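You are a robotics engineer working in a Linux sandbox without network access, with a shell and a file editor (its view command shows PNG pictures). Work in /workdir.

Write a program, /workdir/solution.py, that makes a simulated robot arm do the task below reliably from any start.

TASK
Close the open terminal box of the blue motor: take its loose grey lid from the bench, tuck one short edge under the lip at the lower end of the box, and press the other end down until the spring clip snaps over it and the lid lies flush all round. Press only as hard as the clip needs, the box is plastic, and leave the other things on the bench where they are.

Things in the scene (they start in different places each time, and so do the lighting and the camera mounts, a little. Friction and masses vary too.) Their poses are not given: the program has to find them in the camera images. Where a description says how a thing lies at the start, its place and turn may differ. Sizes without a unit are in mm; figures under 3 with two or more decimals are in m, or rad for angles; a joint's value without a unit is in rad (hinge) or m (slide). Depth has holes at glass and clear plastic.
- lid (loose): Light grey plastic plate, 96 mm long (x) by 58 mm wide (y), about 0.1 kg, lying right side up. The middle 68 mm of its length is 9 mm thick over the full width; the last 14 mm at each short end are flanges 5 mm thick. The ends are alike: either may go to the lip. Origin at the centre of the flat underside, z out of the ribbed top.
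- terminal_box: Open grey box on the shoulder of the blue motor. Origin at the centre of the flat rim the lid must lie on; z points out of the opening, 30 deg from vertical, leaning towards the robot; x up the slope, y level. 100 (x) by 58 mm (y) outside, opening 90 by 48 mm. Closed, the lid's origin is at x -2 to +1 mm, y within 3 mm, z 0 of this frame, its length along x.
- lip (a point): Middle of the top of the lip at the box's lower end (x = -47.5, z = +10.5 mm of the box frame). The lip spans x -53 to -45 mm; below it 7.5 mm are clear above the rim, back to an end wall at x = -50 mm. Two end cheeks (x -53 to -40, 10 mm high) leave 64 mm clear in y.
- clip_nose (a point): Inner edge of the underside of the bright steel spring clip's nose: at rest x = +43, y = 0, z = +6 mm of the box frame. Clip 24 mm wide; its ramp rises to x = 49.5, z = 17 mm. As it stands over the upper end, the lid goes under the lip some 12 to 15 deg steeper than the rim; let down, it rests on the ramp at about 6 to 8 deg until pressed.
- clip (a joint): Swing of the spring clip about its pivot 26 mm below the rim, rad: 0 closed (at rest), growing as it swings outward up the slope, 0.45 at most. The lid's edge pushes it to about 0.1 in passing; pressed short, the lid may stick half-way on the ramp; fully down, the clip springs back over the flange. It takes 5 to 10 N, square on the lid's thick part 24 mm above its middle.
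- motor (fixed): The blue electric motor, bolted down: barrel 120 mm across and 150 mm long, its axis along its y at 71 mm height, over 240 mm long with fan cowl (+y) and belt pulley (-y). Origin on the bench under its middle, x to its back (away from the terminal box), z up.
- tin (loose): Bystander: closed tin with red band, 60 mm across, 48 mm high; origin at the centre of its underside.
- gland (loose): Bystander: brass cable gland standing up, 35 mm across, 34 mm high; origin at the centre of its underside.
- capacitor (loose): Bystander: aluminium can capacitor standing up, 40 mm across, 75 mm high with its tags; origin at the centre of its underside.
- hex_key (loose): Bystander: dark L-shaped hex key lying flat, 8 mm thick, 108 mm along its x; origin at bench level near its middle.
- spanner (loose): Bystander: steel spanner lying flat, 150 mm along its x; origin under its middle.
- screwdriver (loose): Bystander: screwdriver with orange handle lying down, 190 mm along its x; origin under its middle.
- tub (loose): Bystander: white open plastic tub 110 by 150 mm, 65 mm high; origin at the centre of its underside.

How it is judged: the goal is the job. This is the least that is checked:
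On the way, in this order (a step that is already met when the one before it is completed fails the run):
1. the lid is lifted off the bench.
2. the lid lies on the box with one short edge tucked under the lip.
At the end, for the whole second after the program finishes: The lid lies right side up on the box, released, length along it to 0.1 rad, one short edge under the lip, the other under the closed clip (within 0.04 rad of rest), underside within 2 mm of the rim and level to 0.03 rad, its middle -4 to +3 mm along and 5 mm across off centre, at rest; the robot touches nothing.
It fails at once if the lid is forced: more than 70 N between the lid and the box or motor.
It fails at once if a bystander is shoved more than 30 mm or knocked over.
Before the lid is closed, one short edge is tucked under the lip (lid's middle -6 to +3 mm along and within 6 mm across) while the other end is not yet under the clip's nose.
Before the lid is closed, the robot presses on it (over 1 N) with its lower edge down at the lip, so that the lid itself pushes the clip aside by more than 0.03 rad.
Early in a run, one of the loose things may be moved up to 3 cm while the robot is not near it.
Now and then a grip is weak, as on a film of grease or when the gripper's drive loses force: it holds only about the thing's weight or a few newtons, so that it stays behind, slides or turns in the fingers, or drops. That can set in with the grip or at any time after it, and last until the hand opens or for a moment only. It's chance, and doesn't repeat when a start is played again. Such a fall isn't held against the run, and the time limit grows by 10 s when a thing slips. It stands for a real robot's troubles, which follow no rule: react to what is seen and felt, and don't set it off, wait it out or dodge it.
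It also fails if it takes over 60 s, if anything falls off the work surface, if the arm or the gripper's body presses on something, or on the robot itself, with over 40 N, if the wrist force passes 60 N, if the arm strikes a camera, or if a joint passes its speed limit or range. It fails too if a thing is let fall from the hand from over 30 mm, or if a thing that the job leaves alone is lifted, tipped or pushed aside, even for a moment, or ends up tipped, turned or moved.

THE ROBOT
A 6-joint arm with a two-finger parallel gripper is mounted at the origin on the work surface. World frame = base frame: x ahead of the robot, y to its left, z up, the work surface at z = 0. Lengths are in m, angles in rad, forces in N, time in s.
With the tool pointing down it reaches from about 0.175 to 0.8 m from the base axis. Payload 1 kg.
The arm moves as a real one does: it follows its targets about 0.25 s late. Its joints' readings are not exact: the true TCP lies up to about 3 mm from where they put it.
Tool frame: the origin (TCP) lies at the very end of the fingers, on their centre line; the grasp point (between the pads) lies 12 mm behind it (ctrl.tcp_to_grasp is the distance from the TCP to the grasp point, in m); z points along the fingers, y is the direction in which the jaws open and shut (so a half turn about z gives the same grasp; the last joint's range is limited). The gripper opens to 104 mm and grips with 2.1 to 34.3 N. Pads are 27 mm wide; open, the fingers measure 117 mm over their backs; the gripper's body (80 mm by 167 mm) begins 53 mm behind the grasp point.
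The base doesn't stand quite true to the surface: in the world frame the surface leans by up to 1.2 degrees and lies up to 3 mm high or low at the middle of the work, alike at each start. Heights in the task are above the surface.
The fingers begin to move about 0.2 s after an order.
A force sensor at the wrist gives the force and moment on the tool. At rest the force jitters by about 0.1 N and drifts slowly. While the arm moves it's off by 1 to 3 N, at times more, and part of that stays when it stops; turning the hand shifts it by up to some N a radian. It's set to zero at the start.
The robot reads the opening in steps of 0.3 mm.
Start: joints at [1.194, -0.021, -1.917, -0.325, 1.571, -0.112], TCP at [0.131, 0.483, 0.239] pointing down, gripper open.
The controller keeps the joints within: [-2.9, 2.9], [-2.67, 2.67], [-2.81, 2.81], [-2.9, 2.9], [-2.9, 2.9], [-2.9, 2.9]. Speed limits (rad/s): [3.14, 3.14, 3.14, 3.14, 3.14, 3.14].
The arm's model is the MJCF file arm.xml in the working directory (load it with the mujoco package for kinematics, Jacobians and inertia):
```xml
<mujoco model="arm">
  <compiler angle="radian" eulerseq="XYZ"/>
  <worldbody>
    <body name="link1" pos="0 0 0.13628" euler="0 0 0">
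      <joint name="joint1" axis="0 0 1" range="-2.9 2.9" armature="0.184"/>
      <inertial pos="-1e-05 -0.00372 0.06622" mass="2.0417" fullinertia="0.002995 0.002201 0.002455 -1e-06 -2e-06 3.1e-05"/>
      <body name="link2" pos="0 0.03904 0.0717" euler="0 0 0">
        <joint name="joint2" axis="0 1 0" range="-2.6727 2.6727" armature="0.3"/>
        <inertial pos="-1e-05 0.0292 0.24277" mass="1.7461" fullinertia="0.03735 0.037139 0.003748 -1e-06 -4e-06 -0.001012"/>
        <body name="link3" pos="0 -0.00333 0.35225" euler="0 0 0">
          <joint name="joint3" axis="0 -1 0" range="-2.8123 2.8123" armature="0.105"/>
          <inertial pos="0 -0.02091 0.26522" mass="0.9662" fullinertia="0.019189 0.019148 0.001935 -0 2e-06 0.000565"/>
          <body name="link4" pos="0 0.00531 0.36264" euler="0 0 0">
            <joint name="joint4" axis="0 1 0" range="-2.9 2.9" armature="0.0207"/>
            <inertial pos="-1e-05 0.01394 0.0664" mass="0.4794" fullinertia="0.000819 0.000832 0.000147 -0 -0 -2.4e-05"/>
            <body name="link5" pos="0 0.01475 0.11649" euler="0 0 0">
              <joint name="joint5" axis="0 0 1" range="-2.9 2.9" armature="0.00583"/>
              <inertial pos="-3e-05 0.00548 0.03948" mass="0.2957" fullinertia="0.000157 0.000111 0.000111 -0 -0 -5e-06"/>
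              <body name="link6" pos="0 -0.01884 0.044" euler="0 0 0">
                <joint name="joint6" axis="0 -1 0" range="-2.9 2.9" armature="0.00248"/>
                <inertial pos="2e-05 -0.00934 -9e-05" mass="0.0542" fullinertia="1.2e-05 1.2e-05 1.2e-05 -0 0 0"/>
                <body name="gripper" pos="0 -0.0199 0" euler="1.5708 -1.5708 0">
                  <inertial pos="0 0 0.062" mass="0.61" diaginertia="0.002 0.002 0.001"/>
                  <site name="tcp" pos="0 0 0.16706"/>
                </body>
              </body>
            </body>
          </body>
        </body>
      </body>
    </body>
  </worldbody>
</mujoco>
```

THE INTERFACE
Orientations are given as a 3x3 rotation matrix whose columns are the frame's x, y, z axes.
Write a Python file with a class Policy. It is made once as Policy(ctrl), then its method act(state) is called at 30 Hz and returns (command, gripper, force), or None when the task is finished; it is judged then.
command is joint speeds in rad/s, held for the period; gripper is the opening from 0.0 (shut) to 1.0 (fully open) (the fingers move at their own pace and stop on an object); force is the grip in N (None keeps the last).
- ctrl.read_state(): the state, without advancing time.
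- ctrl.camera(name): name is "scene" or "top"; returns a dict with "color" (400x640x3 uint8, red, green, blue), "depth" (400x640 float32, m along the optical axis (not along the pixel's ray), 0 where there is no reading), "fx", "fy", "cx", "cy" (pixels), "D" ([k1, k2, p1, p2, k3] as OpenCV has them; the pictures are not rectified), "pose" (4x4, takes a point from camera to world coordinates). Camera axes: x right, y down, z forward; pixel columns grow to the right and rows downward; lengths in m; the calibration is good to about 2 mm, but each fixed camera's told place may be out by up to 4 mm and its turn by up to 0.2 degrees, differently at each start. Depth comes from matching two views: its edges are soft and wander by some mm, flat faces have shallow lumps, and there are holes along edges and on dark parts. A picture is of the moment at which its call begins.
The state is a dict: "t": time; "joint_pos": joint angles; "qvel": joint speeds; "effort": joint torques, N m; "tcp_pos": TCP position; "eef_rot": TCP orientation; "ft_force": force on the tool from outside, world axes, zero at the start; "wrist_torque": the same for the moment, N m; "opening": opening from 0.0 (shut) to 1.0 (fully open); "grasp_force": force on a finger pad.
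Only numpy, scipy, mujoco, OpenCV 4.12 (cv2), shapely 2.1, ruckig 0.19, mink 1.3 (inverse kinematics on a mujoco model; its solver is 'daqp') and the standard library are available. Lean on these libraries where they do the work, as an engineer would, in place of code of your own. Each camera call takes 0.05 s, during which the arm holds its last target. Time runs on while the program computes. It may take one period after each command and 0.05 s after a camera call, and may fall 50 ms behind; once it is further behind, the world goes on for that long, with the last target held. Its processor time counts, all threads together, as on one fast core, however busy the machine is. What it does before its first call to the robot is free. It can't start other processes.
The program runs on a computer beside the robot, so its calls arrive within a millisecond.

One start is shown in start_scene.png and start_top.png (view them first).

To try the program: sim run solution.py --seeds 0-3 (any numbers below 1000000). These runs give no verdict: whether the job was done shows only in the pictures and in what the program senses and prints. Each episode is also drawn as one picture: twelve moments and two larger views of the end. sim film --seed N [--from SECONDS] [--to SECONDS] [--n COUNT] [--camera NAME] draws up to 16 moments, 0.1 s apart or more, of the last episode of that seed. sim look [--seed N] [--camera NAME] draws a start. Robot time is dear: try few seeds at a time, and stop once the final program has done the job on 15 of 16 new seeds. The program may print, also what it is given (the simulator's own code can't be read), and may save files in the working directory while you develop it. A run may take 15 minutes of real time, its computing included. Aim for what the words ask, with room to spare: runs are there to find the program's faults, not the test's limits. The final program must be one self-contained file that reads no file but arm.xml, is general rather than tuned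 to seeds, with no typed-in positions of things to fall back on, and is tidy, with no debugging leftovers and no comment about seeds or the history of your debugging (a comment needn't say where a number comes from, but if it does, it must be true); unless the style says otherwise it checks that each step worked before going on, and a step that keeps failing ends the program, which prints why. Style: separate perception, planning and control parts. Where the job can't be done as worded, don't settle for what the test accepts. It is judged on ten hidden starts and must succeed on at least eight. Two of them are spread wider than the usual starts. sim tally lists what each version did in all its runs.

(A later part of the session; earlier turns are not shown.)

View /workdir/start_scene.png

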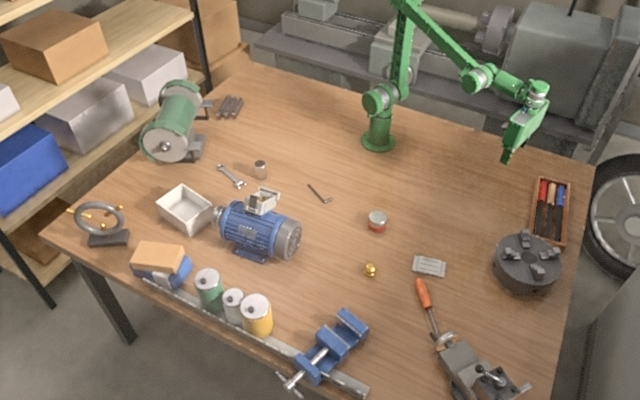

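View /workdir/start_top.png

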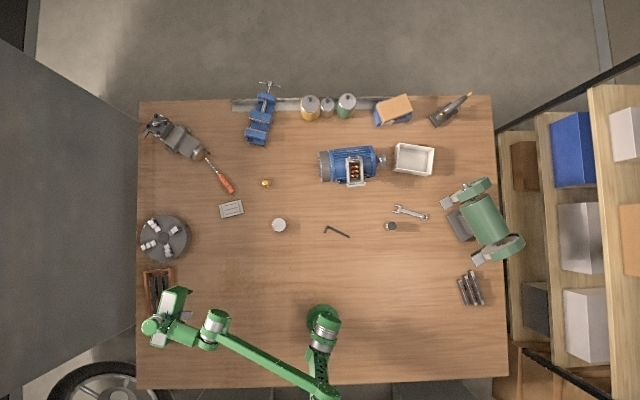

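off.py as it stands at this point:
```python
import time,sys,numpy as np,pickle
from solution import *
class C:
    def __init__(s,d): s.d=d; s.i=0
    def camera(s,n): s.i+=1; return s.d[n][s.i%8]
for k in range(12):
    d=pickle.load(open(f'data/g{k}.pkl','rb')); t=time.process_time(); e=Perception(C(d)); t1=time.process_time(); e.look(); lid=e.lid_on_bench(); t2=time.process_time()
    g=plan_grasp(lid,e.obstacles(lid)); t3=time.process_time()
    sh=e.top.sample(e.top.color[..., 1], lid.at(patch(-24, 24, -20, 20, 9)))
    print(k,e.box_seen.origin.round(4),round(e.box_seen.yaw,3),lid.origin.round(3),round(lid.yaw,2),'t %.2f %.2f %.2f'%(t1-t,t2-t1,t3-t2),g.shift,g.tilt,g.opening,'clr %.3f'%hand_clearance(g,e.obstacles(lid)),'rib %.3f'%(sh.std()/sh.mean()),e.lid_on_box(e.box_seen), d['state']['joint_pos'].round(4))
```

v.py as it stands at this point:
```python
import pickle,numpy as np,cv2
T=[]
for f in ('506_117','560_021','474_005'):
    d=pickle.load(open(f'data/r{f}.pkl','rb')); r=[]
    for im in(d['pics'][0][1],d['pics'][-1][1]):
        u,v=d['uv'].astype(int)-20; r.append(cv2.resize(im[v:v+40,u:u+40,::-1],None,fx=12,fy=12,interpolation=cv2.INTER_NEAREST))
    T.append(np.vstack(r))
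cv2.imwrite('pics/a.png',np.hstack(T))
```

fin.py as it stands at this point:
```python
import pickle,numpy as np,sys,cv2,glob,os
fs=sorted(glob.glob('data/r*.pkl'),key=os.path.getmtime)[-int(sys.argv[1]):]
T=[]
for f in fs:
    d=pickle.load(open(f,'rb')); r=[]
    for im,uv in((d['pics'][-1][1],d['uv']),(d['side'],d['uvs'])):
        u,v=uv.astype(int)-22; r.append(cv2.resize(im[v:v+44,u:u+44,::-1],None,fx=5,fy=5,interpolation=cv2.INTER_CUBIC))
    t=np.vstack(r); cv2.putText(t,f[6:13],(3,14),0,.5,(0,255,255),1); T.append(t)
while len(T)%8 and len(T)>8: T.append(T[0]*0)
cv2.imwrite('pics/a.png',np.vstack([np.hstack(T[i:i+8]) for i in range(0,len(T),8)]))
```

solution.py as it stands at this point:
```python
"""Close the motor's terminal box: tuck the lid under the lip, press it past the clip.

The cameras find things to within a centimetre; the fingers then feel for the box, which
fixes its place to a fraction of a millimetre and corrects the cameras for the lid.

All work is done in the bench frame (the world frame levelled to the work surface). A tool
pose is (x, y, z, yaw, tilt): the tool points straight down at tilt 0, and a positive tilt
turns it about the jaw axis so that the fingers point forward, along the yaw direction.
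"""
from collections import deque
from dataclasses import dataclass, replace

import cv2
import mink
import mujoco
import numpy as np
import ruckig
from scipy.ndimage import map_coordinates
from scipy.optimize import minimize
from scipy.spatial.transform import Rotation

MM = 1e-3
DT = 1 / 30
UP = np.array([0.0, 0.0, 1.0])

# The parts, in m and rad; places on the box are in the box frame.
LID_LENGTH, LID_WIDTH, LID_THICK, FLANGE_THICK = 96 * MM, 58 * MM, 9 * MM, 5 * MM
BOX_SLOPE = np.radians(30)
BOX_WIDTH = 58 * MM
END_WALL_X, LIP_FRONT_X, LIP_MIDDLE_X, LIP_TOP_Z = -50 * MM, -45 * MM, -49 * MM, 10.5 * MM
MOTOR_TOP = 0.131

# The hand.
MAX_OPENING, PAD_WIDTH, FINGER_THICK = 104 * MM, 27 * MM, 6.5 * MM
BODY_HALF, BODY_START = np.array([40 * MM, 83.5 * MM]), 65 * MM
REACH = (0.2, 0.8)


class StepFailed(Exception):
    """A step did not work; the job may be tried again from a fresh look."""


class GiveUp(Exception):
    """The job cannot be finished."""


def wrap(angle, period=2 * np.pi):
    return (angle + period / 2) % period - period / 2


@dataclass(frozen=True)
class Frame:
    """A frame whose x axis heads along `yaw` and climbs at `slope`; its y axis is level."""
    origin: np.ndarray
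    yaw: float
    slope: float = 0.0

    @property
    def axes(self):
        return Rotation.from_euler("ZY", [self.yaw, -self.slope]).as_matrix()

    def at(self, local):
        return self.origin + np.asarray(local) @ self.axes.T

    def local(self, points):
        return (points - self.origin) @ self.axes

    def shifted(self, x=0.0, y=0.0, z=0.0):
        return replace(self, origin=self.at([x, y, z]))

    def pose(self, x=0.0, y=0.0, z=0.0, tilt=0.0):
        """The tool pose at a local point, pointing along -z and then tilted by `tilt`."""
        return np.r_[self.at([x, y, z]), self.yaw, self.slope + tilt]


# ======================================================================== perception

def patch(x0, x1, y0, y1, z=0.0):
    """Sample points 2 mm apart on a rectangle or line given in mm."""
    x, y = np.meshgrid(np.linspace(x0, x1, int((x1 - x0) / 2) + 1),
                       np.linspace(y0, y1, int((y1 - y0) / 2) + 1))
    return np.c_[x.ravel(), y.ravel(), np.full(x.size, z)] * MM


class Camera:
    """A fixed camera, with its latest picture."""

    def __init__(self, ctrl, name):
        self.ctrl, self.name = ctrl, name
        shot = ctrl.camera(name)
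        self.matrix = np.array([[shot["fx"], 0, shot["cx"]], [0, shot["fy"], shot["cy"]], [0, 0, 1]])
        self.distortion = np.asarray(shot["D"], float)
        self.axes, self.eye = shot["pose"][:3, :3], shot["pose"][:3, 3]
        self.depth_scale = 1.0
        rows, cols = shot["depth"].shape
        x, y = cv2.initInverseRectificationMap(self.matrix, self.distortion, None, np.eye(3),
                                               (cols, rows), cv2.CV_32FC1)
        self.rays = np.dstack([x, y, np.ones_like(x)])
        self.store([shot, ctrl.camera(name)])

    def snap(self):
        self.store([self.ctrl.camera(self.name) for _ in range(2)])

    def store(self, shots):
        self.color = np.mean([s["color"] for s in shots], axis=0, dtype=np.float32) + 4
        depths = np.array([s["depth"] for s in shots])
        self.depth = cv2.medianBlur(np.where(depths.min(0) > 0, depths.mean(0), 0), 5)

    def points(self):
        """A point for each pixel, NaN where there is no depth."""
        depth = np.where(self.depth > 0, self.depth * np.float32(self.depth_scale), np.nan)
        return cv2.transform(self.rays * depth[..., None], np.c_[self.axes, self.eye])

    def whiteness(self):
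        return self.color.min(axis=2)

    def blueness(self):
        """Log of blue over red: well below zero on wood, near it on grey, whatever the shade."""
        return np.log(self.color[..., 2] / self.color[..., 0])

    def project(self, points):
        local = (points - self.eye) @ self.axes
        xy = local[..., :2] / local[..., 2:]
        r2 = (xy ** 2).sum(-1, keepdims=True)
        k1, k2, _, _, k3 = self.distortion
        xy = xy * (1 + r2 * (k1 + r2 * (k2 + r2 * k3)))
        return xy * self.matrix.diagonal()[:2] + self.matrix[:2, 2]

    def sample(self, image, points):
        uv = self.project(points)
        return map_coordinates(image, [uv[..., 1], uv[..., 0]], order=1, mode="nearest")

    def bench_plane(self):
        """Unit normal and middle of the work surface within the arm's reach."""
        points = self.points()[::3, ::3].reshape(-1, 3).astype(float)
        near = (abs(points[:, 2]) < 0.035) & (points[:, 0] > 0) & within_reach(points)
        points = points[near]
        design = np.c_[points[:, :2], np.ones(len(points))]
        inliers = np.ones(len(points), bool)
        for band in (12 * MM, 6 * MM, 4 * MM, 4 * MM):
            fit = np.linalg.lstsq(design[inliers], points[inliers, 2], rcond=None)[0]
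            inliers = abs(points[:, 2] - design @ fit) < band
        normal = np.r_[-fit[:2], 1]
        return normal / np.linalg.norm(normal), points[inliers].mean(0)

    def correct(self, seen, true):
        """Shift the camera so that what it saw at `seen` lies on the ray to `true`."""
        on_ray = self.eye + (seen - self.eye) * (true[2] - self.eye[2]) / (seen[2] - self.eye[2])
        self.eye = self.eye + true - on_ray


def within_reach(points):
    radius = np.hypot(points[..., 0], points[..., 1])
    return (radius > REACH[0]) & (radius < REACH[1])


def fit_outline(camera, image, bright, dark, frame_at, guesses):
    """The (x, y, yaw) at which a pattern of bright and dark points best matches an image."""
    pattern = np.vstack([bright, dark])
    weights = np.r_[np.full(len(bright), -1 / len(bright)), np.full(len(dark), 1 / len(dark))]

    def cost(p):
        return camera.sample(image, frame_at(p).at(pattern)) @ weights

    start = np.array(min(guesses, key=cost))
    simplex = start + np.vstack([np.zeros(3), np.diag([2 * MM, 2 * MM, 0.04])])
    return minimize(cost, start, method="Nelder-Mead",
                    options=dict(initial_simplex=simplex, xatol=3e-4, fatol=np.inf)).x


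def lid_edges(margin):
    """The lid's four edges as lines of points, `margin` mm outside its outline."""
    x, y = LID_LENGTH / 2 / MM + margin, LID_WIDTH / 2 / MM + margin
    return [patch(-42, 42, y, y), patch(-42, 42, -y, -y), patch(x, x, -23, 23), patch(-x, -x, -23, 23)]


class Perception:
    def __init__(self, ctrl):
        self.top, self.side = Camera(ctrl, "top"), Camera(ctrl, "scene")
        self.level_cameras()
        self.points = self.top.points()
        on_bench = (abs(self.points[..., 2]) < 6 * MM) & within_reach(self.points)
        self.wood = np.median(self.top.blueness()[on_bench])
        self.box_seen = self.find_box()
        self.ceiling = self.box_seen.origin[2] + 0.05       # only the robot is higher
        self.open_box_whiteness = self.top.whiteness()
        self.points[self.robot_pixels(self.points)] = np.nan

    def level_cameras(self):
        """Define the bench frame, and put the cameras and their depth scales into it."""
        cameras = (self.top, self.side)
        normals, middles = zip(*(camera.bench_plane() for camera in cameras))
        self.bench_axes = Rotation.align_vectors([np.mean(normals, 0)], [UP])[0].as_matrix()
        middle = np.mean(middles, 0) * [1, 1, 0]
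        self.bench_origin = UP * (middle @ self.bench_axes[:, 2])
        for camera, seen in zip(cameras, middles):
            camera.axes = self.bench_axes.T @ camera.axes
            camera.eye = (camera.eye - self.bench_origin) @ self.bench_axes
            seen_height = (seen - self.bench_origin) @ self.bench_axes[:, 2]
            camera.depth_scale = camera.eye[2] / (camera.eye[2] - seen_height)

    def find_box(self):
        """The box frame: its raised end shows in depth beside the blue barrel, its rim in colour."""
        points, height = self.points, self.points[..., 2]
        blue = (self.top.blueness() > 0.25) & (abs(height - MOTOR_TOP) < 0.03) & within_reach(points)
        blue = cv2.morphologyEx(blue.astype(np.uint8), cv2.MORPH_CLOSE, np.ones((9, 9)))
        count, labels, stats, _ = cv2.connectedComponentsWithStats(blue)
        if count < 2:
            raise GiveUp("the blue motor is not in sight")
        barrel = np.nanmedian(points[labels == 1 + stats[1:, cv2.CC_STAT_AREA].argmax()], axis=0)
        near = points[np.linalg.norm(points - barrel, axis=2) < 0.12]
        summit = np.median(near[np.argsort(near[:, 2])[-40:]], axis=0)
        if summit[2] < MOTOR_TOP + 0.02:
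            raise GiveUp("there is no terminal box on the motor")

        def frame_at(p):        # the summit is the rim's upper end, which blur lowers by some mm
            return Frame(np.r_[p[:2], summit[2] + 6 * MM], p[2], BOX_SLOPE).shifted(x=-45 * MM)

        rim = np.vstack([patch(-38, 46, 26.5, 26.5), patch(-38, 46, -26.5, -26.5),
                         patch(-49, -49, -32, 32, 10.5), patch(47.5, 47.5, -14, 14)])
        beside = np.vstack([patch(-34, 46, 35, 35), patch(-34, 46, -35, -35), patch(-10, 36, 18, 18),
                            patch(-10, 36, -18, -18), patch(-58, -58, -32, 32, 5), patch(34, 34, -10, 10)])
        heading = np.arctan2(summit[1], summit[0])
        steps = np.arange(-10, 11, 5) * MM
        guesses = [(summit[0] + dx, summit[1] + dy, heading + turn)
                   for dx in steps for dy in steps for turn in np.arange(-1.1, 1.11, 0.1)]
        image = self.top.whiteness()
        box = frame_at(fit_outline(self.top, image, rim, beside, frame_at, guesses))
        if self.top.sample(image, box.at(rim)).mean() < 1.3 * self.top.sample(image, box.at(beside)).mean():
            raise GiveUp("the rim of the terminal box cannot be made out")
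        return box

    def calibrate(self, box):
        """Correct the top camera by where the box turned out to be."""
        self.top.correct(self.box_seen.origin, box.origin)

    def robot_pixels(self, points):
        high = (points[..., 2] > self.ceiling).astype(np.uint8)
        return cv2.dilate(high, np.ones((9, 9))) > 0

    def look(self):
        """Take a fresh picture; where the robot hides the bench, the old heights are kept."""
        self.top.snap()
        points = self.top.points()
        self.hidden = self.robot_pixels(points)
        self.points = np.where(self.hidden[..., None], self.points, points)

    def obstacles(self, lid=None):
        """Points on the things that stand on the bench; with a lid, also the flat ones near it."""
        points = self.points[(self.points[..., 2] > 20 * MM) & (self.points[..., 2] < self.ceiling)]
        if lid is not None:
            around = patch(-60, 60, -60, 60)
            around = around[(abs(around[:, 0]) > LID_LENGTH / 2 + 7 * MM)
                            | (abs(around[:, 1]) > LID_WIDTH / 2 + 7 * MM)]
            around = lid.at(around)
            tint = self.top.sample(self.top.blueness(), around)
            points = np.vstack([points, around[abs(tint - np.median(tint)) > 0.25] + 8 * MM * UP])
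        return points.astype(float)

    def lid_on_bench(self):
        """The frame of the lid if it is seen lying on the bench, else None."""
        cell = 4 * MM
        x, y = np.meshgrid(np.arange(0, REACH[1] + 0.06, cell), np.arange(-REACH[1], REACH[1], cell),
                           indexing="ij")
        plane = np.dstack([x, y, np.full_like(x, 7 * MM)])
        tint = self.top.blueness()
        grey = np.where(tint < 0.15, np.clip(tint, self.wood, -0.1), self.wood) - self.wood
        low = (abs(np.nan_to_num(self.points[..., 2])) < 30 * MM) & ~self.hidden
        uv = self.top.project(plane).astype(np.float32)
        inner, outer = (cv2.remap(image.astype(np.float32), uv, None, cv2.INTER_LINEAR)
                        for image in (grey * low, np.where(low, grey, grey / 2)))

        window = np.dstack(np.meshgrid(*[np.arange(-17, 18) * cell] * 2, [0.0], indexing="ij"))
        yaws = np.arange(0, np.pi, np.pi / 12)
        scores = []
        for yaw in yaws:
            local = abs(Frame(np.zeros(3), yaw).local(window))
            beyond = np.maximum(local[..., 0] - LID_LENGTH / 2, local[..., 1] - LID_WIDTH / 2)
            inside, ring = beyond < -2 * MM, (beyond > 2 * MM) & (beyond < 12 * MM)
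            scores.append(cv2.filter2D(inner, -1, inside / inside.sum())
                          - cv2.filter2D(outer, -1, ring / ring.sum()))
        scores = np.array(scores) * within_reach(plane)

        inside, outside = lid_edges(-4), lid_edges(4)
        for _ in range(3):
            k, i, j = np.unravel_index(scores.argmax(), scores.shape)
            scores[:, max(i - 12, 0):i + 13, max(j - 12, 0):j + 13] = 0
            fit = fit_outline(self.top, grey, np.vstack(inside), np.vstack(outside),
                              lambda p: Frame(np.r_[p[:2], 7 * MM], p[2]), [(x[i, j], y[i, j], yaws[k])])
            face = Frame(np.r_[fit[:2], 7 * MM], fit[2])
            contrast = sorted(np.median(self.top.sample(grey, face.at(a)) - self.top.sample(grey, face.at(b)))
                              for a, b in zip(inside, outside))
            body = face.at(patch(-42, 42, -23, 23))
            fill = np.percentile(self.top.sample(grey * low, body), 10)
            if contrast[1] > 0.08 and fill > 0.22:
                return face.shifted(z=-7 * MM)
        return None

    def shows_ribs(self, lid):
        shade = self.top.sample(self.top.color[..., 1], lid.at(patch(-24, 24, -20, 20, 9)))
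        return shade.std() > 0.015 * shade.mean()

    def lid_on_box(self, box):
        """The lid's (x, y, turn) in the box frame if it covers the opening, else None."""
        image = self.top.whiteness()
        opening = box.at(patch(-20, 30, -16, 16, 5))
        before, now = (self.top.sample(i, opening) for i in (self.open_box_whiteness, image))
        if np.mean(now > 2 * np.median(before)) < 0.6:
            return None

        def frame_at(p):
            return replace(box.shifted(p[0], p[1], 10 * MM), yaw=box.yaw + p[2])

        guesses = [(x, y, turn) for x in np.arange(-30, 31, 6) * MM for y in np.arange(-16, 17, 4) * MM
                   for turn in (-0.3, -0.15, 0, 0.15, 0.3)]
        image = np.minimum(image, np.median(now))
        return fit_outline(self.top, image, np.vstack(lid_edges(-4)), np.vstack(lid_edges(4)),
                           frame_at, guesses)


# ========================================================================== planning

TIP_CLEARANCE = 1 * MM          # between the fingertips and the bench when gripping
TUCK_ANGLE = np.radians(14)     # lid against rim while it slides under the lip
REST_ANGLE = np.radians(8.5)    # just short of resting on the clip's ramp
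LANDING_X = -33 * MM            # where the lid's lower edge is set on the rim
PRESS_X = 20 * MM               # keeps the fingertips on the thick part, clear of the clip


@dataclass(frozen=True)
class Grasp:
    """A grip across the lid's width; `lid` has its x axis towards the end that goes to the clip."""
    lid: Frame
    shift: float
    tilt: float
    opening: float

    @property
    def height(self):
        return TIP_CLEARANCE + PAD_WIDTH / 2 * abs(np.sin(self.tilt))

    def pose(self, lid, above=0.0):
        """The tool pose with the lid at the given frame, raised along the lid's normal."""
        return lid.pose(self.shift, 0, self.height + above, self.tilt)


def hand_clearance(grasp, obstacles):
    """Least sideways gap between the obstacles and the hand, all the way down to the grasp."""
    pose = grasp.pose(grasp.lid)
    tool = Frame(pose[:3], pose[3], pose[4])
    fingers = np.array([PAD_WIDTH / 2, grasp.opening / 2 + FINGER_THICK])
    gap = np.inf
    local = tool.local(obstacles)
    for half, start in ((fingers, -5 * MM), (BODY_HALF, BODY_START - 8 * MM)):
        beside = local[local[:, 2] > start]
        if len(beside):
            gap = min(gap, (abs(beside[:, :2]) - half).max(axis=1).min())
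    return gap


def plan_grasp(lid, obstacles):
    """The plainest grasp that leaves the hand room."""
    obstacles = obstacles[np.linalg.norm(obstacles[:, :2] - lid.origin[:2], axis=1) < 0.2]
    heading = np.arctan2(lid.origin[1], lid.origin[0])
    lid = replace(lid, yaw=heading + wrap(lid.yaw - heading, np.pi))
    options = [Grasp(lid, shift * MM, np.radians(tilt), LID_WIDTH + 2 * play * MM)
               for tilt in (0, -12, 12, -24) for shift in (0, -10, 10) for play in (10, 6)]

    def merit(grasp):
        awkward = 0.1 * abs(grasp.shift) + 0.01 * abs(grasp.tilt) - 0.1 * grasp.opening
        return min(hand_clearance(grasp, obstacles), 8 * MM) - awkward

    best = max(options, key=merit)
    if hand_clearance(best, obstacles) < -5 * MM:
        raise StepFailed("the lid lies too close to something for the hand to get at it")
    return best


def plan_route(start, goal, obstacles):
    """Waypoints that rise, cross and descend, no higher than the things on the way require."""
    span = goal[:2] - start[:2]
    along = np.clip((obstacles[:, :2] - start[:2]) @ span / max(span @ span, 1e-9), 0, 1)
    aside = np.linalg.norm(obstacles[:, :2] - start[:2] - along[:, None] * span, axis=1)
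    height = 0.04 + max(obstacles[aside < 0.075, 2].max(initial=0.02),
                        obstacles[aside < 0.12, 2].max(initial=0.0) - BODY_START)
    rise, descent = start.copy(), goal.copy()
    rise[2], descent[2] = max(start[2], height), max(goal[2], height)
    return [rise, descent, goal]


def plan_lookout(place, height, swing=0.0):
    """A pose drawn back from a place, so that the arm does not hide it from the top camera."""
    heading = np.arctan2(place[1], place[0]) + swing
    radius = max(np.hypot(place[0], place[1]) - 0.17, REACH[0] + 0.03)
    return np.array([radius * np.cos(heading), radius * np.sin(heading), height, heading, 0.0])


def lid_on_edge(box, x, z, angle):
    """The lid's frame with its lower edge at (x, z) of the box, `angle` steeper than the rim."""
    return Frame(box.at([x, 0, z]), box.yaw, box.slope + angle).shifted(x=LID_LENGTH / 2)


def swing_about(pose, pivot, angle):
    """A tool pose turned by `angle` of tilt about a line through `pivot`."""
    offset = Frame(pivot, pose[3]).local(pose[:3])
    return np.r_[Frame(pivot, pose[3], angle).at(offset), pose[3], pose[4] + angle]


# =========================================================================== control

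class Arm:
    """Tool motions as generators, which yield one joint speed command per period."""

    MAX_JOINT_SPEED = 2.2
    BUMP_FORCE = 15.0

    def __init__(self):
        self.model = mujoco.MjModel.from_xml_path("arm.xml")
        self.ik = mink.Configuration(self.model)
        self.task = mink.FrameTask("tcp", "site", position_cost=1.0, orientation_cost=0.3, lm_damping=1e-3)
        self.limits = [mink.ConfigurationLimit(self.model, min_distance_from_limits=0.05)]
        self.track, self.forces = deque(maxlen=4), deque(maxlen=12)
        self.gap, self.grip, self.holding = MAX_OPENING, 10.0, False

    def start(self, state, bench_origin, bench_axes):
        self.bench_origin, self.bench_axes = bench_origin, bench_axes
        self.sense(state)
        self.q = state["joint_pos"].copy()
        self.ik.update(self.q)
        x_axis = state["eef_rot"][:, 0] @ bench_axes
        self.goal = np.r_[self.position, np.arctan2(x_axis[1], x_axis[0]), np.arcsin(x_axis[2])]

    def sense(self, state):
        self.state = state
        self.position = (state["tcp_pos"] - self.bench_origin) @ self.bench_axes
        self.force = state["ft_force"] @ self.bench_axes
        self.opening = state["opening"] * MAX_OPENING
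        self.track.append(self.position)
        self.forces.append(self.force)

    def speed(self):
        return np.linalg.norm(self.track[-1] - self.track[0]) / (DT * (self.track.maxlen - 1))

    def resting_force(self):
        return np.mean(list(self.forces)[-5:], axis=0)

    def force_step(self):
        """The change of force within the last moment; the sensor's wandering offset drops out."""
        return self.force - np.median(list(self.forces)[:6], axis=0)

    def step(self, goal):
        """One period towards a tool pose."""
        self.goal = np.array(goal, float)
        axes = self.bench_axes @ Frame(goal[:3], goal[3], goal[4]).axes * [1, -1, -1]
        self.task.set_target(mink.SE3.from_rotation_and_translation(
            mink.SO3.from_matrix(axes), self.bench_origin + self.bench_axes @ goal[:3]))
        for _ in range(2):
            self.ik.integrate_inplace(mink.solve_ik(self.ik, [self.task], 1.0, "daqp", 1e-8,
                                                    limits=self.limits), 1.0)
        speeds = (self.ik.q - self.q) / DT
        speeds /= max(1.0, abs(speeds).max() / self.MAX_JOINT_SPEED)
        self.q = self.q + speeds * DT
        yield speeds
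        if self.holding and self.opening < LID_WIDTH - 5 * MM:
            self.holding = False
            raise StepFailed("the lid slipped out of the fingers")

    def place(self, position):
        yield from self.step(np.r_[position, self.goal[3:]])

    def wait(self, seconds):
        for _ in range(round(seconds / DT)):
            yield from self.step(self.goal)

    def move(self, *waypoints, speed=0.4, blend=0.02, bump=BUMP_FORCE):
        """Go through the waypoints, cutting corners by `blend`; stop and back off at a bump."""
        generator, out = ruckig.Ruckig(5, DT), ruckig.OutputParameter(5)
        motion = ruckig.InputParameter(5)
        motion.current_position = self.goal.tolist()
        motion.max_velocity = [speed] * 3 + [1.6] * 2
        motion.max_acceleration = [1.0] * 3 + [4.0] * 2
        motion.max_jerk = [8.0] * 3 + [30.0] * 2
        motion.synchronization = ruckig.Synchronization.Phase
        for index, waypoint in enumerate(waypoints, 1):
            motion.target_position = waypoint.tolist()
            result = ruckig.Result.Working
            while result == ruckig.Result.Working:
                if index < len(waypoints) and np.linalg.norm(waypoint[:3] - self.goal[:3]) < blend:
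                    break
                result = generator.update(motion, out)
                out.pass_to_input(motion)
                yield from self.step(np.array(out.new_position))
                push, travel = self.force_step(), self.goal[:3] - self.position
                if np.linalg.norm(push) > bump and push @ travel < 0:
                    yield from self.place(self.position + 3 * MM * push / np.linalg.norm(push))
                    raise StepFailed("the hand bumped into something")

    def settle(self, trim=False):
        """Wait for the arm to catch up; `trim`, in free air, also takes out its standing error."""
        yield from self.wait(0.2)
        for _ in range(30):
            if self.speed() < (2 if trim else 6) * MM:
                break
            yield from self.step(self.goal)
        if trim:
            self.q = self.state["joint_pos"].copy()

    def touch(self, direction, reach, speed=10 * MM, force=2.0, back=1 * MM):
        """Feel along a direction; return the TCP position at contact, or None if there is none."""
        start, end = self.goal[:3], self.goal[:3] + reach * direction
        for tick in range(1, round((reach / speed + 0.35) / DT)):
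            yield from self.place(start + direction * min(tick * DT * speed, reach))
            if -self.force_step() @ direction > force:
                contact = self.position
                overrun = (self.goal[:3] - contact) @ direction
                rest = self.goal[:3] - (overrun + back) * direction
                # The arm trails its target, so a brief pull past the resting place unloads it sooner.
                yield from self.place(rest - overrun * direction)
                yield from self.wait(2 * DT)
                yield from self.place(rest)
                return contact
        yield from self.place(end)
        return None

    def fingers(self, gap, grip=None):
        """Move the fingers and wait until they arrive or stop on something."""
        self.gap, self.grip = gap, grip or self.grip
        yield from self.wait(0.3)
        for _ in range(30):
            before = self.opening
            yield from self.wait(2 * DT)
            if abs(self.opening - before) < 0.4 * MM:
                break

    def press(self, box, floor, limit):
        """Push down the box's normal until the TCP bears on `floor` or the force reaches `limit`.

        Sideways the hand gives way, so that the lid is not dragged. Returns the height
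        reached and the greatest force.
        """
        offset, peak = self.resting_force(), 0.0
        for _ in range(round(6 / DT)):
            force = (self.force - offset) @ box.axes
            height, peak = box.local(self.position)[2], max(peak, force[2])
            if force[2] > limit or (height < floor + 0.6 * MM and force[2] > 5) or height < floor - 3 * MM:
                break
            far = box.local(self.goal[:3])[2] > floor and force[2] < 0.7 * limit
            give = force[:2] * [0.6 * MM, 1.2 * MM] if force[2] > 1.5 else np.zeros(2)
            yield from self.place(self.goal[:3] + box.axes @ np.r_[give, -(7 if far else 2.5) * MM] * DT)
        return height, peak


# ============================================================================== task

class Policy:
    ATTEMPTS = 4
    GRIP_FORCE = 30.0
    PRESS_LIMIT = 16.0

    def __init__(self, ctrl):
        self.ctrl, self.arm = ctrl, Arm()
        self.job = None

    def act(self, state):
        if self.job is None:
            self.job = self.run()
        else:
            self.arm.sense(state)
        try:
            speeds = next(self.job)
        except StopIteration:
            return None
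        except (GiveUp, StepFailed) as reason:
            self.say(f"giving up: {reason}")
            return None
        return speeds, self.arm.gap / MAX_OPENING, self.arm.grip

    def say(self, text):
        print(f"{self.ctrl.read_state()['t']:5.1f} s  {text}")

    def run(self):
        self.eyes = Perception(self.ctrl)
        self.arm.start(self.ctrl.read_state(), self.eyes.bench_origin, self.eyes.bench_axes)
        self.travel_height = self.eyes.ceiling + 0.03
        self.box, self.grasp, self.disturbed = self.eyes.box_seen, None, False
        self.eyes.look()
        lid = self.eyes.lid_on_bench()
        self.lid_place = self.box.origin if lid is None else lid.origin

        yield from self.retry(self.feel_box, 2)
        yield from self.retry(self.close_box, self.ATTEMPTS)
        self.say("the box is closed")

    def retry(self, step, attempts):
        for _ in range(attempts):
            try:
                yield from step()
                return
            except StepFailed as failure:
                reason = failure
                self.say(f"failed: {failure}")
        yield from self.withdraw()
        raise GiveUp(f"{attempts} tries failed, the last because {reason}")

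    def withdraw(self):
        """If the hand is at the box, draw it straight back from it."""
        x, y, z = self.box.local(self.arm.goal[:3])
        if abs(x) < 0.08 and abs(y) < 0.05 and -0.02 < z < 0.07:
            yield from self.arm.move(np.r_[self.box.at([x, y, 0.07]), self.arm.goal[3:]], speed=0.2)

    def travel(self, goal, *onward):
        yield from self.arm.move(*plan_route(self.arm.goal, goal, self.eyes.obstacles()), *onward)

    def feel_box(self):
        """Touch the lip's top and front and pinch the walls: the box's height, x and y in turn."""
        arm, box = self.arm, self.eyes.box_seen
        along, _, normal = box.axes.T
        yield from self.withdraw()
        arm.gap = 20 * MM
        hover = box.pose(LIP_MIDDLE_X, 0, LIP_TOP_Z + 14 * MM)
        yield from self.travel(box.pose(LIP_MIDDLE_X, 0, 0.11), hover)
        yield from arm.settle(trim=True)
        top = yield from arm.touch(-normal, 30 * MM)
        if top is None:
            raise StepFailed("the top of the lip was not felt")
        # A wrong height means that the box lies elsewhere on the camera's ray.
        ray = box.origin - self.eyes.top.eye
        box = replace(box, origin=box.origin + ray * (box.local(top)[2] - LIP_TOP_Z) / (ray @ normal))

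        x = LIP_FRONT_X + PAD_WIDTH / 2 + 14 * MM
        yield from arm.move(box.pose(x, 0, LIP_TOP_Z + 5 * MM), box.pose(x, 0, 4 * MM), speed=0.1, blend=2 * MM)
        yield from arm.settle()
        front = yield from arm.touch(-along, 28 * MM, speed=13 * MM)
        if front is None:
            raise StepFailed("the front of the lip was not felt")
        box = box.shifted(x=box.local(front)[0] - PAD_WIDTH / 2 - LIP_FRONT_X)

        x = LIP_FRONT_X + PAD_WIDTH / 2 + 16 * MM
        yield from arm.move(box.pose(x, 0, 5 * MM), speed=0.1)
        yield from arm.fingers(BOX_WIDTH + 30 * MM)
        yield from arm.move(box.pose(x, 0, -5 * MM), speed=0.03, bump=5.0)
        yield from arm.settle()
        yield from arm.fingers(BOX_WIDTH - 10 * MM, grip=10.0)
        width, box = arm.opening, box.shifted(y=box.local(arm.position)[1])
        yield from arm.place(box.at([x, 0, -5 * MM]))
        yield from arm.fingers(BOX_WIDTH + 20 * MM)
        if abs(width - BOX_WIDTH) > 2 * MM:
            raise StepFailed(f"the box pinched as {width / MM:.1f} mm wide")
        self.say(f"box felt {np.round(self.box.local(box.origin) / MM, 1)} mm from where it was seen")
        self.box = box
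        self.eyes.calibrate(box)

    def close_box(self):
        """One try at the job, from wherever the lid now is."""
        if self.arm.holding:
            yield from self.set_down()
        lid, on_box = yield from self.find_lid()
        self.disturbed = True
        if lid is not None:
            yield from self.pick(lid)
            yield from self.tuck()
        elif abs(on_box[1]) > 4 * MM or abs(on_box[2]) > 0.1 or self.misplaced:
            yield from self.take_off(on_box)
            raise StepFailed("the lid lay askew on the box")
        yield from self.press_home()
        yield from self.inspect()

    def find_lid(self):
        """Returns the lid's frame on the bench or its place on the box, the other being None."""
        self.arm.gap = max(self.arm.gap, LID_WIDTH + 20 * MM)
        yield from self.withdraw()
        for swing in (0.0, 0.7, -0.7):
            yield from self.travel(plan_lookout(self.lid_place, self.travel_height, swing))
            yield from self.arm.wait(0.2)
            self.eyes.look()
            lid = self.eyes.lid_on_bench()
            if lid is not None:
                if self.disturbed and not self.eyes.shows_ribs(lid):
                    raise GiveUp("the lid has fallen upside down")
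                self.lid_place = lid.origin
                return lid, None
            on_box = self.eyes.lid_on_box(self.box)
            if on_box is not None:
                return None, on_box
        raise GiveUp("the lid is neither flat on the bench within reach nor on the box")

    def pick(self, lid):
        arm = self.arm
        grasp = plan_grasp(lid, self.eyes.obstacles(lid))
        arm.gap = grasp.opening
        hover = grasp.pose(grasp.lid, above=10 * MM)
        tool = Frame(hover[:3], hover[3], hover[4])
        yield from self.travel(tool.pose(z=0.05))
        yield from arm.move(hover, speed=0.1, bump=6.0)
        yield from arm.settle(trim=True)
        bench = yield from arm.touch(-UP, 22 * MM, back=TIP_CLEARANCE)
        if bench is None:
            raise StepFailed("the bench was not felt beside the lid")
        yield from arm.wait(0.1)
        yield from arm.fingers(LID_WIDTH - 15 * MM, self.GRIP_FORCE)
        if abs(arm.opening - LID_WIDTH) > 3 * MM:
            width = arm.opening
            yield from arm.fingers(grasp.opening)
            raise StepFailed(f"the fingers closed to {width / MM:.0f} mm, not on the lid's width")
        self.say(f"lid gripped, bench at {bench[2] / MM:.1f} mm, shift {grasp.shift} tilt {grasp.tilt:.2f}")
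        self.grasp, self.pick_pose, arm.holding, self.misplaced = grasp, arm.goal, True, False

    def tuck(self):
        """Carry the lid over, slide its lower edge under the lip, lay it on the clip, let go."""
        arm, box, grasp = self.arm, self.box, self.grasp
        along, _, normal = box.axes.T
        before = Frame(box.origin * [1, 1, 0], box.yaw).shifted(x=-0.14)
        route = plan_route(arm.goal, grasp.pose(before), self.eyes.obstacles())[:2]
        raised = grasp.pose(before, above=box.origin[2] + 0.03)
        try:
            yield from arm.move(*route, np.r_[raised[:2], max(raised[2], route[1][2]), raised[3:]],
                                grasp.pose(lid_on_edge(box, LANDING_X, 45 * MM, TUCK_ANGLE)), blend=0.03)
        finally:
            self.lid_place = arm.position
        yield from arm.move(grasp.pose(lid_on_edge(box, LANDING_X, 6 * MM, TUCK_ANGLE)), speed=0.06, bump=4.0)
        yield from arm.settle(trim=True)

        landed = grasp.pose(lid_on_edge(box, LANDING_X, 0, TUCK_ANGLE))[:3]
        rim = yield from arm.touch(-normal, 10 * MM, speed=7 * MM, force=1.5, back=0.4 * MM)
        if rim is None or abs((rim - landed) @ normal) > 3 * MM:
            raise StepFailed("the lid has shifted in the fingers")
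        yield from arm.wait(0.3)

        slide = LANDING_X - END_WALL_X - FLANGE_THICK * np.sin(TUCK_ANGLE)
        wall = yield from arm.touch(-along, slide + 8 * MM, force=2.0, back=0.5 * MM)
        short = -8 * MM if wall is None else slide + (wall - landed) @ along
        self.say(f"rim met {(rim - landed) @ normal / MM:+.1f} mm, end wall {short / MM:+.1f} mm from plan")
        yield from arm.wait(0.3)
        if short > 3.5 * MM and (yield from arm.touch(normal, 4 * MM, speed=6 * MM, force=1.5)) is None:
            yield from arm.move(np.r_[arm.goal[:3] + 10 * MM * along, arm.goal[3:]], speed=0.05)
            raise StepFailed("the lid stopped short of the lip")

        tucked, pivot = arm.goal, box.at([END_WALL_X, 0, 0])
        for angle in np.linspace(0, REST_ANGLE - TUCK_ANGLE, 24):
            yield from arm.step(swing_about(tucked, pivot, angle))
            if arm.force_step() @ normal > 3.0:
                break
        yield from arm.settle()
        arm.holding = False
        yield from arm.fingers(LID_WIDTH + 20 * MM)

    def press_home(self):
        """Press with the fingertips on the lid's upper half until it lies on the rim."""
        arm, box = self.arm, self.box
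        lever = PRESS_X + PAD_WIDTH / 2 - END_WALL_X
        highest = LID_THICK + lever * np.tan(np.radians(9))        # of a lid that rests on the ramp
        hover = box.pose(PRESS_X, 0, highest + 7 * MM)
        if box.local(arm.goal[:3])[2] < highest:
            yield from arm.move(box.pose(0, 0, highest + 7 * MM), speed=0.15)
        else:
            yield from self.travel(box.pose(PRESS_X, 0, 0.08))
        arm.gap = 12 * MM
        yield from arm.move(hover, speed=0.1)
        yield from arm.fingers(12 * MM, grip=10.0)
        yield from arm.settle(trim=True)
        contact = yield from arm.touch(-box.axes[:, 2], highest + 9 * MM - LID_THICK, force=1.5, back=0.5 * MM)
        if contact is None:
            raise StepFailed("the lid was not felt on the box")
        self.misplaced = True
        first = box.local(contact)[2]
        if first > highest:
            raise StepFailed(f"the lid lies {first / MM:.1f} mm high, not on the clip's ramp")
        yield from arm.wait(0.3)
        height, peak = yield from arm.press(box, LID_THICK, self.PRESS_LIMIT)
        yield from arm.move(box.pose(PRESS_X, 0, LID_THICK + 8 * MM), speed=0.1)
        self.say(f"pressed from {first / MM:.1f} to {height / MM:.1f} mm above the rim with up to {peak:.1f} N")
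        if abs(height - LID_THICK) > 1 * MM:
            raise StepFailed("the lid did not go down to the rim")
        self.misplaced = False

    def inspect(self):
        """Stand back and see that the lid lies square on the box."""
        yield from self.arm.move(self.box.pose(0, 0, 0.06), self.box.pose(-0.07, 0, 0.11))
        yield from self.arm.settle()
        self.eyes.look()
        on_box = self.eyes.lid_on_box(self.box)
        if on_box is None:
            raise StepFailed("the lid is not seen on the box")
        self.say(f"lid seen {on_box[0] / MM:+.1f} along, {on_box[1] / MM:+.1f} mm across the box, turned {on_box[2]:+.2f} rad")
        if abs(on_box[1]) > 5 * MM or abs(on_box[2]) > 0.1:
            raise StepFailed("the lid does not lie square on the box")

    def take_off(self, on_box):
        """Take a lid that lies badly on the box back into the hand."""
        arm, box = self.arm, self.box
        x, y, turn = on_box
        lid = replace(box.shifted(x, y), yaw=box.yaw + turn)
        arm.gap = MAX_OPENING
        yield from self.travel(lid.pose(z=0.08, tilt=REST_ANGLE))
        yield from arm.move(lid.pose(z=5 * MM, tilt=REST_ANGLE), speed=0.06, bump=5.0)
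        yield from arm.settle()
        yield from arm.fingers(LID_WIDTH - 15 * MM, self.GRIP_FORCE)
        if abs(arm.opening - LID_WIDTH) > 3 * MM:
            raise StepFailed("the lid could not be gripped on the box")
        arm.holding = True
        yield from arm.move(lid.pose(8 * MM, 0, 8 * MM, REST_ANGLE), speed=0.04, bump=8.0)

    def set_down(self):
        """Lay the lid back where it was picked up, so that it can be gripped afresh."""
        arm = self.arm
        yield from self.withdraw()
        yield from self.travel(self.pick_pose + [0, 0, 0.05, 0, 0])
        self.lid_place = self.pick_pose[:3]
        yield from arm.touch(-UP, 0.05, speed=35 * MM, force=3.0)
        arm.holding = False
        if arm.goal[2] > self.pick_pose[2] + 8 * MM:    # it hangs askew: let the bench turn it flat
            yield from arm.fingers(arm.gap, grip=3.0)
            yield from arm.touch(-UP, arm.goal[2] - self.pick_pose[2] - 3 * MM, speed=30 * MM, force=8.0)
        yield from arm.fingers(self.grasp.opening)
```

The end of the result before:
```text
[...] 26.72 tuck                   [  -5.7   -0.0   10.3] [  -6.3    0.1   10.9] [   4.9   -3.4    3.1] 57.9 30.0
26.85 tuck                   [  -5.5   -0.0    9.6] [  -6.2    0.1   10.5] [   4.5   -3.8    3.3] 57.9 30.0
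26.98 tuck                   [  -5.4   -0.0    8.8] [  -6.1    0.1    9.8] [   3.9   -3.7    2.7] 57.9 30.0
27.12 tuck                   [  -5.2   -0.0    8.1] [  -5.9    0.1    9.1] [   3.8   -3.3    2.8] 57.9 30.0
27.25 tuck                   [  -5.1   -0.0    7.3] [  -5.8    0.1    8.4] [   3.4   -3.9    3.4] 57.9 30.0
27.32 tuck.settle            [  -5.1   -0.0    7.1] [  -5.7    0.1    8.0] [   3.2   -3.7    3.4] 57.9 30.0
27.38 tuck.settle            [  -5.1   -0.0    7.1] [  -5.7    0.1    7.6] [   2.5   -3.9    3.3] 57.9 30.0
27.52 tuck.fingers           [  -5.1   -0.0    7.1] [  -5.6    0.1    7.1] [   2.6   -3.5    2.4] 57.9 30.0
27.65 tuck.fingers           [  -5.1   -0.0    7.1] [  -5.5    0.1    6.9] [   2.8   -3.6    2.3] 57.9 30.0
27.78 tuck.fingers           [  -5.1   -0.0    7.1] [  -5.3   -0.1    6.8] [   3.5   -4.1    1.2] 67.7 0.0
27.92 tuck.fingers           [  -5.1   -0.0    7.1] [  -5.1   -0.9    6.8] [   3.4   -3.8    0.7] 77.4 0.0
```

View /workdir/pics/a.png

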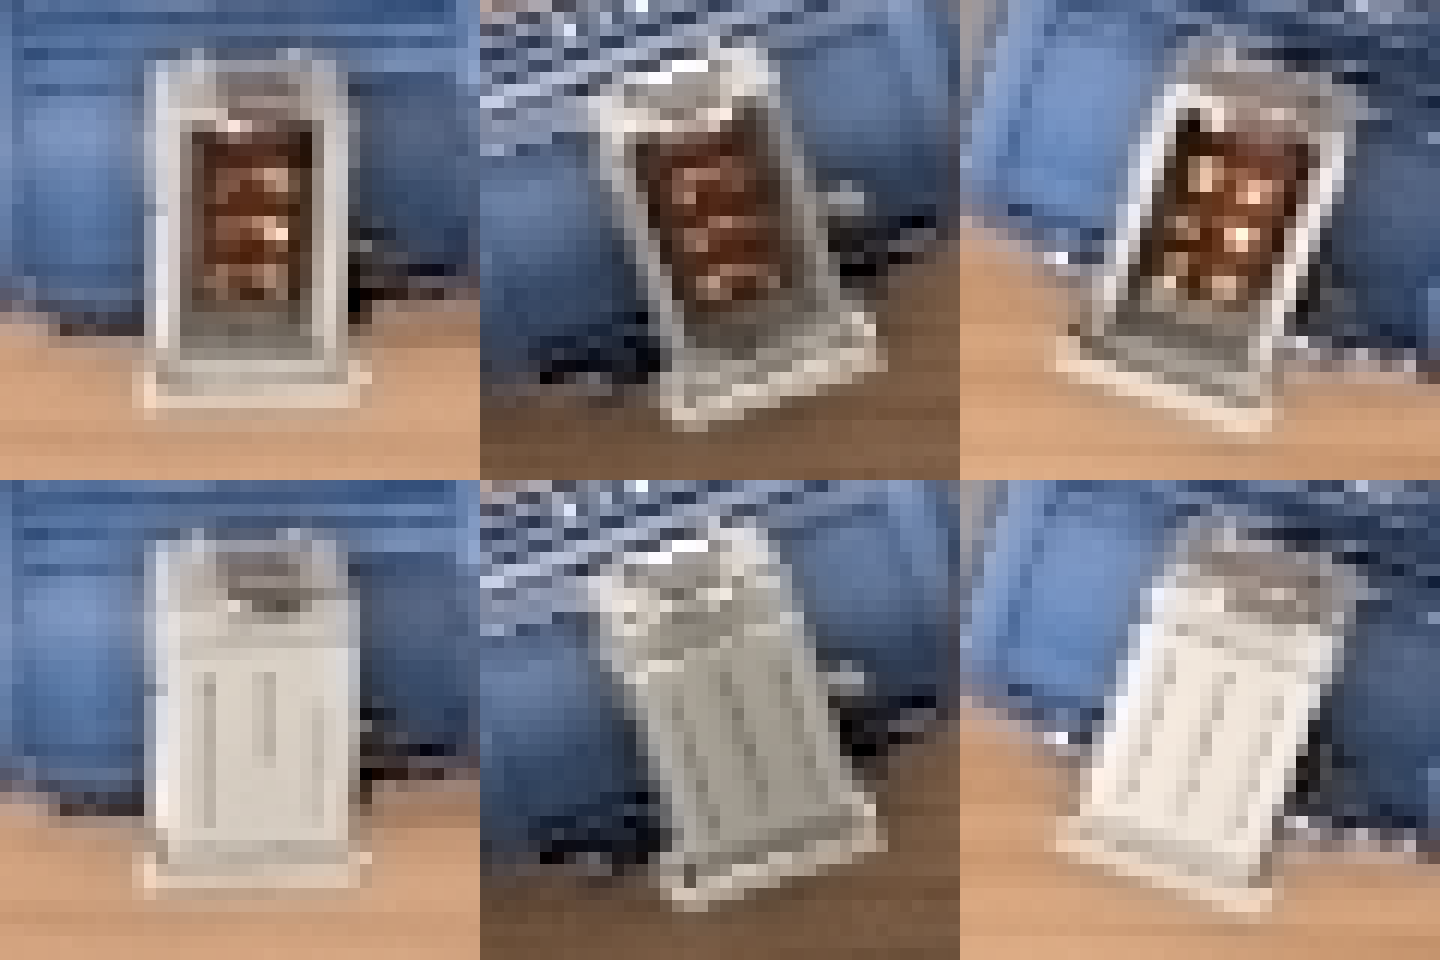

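```bash
cd /workdir; python - <<'E'
s=open('solution.py').read()
def rep(a,b,n=1):
    global s
    assert s.count(a)==n,(a,s.count(a)); s=s.replace(a,b)
def between(a,b,new):
    global s
    i=s.index(a); j=s.index(b,i); s=s[:i]+new+s[j:]
between('''        def frame_at(p):
            return replace(box.shifted(p[0]''','''

# ====''','''        def frame_at(p):
            return replace(box.shifted(p[0], p[1], LID_THICK), yaw=box.yaw + p[2])

        # The box is as grey as the lid, so the ribs must tell where the lid is.
        ribs = [patch(-26, 26, y, y) for y in (-RIB_PITCH, 0, RIB_PITCH)]
        plain = [patch(-26, 26, y * RIB_PITCH, y * RIB_PITCH) for y in (-1.4, -0.5, 0.5, 1.4)]
        plain += [patch(x, x, -24, 24) for x in (-30, 30)]
        beside = [patch(-30, 30, y, y)[::3] for y in (-36, 36)]
        guesses = [(x, y, turn) for x in np.arange(-30, 31, 10) * MM for y in np.arange(-15, 16, 3) * MM
                   for turn in np.arange(-0.3, 0.31, 0.1)]
        image = np.clip(image / np.median(now), 0.85, 1.02)
        return fit_outline(self.top, image, np.vstack(plain), np.vstack(ribs + beside), frame_at, guesses)
''')
rep('MOTOR_TOP = 0.131\n','MOTOR_TOP = 0.131\nRIB_PITCH = 17      # in mm, like the picture patterns that use it\n')
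between('''    def press(self, box''','''        """Push down''','''    def release(self, gap):
        """Ease the grip and part the fingers slowly at first, or they would flick the lid aside."""
        self.holding, self.grip = False, 4.0
        yield from self.wait(0.2)
        for self.gap in self.opening + np.linspace(-1, 4, 15) * MM:
            yield from self.step(self.goal)
        yield from self.fingers(gap)

    def pinch(self, across, width):
        """Close gently on something fixed, giving way sideways until the hand is centred on it."""
        self.grip, settled = 8.0, 0
        for _ in range(round(2.5 / DT)):
            self.gap = max(self.gap - 60 * MM * DT, width - 5 * MM)
            yield from self.place(self.goal[:3] + 0.2 * across * ((self.position - self.goal[:3]) @ across))
            settled = settled + 1 if abs(self.opening - width) < 1 * MM else 0
            if settled == 6:
                centre = self.position
                yield from self.fingers(width + 20 * MM)
                return centre
        found = self.opening
        yield from self.fingers(width + 30 * MM)
        raise StepFailed(f"the fingers closed to {found / MM:.0f} mm, not on the box's width")

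    def press(self, box, floor, limit):
''')
between('''        yield from arm.fingers(BOX_WIDTH - 10 * MM''','''        self.say(f"box felt''','''        centre = yield from arm.pinch(across, BOX_WIDTH)
        box = box.shifted(y=box.local(centre)[1])
''')
rep('''        arm, box = self.arm, self.eyes.box_seen
        along, _, normal''','''        arm, box = self.arm, self.eyes.box_seen
        along, across, normal''')
rep('arm.fingers(BOX_WIDTH + 30 * MM)','arm.fingers(BOX_WIDTH + 34 * MM)')
rep('back=TIP_CLEARANCE)','back=TIP_CLEARANCE + 0.5 * MM)')
rep('self.box, self.grasp, self.disturbed = self.eyes.box_seen, None, False','self.box = self.eyes.box_seen')
rep('''        self.job = None

''','''        self.job = self.grasp = self.pick_pose = None
        self.misplaced = False      # the lid was felt lying on the box, but not as it should

''')
rep('if self.disturbed and not','if self.grasp is not None and not')
rep('        self.disturbed = True\n','')
rep('''        yield from self.press_home()
        yield from self.inspect()
''','''        yield from self.press_home()
''')
rep('''        self.say("the box is closed")''','''        yield from self.retry(self.inspect, 2)
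        self.say("the box is closed")''')
rep('ATTEMPTS = 4','ATTEMPTS = 5')
between('''        try:
            yield from arm.move(*route''','''        slide = LANDING_X''','''        poised = grasp.pose(lid_on_edge(box, LANDING_X + 3 * MM, 6 * MM, TUCK_ANGLE))
        try:
            yield from arm.move(*route, np.r_[raised[:2], max(raised[2], route[1][2]), raised[3:]],
                                poised + [0, 0, 0.03, 0, 0], blend=0.03)
        finally:
            self.lid_place = arm.position
        yield from arm.wait(0.2)
        yield from arm.move(grasp.pose(lid_on_edge(box, LANDING_X, 6 * MM, TUCK_ANGLE)), speed=0.035, bump=4.5)
        yield from arm.settle(trim=True)

        landed = grasp.pose(lid_on_edge(box, LANDING_X, 0, TUCK_ANGLE))[:3]
        rim = yield from arm.touch(-normal, 8.5 * MM, speed=7 * MM, force=1.5, back=0.6 * MM)
        if rim is None:     # a weak grip lets the lid turn on the rim unfelt; the later checks decide
            rim = arm.position
            yield from arm.place(landed - 1 * MM * normal)
        yield from arm.wait(0.3)

''')
rep('short > 3.5 * MM','short > 2 * MM')
rep('''        arm.holding = False
        yield from arm.fingers(LID_WIDTH + 20 * MM)
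''','''        yield from arm.release(LID_WIDTH + 20 * MM)
''')
between('''    def inspect(self):''','''    def take_off''','''    def inspect(self):
        """Stand back and see that the lid lies square on the box; if not, pinch the two into line."""
        arm, box = self.arm, self.box
        yield from arm.move(box.pose(0, 0, 0.06), box.pose(-0.07, 0, 0.11))
        yield from arm.settle()
        self.eyes.look()
        on_box = self.eyes.lid_on_box(box)
        if on_box is None:
            raise StepFailed("the lid is not seen on the box")
        x, y, turn = on_box
        self.say(f"lid seen {x / MM:+.1f} mm along and {y / MM:+.1f} mm across the box, turned {turn:+.2f} rad")
        if abs(y) > 3 * MM or abs(turn) > 0.07:
            arm.gap = BOX_WIDTH + 24 * MM
            yield from arm.move(box.pose(0, 0, 0.04))
            yield from arm.move(box.pose(0, 0, -4 * MM), speed=0.06, bump=5.0)
            yield from arm.settle()
            yield from arm.pinch(box.axes[:, 1], BOX_WIDTH)
            raise StepFailed("the lid did not lie square on the box")

''')
open('solution.py','w').write(s)
E
cat > v.py <<'E'
import pickle,numpy as np,glob,collections
from solution import *
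class C:
    def __init__(s,d): s.d=d; s.i=0
    def camera(s,n): s.i+=1; return s.d[n][s.i%8]
for k,f in enumerate(['474_005','522_051','482_178','506_117','560_021','581_089','496_026']):
    d=pickle.load(open(f'data/g{k}.pkl','rb')); e=Perception(C(d)); r=pickle.load(open(f'data/r{f}.pkl','rb'))
    box=replace(e.box_seen,origin=r['o']); e.calibrate(box); e.top.color=r['pics'][-1][1].astype(np.float32)+4
    import time;t=time.time();print(f,(e.lid_on_box(box)*[1e3,1e3,1]).round(2),r['o'].round(4),round(time.time()-t,2))
M=collections.defaultdict(list)
for f in glob.glob('data/r*.pkl'):
    L=pickle.load(open(f,'rb'))['log']; F=np.array([l['f'] for l in L]); seg=0; m=collections.defaultdict(float)
    for i in range(12,len(L)):
        if L[i]['tag'].endswith('move'):
            st=F[i]-np.median(F[i-11:i-5],0); tr=L[i]['goal'][:3]-L[i]['p']; v=np.linalg.norm(L[i]['goal'][:3]-L[i-1]['goal'][:3])*30
            if st@tr<0: m[L[i]['tag']]=max(m[L[i]['tag']],np.linalg.norm(st))
    for k in m: M[k].append(round(m[k],1))
for k in M: print(k,np.array(M[k]))
E
python v.py
```

```text
474_005 [-1.82  0.47  0.  ] [ 0.4717 -0.0074  0.1614] 0.1
522_051 [-2.7  0.4 -0. ] [0.5253 0.0527 0.1615] 0.09
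482_178 [-1.76 -2.96  0.02] [ 0.4766 -0.1828  0.1614] 0.1
506_117 [-2.91 -4.19  0.01] [ 0.5049 -0.1179  0.1609] 0.09
560_021 [-1.45 -2.31 -0.01] [ 0.5649 -0.0298  0.1616] 0.09
581_089 [-1.78 -2.06 -0.01] [ 0.5825 -0.0909  0.1614] 0.09
496_026 [-1.61 -1.14  0.  ] [ 0.4997 -0.025   0.1612] 0.08
feel_box.travel.move [3.1 3.2 5.8 4.3 5.3 4.8 4. ]
feel_box.move [5.2 5.2 4.4 4.5 4.5 4.9 4.5]
find_lid.withdraw.move [1.4 4.  3.1 3.5 1.5 2.  2.4]
find_lid.travel.move [2.9 2.3 3.5 2.5 3.6 2.9 2.5]
pick.travel.move [4.8 3.9 4.1 3.4 3.  3.3 3.8]
pick.move [1.8 1.5 1.6 1.2 1.8 1.6 1.4]
tuck.move [3.4 3.3 5.1 3.1 2.8 3.1 3.6]
press_home.move [6.4 6.6 7.  6.6 6.2 6.7 6.2]
inspect.move [7.5 8.9 7.8 7.6 8.  7.1 7.4]
```

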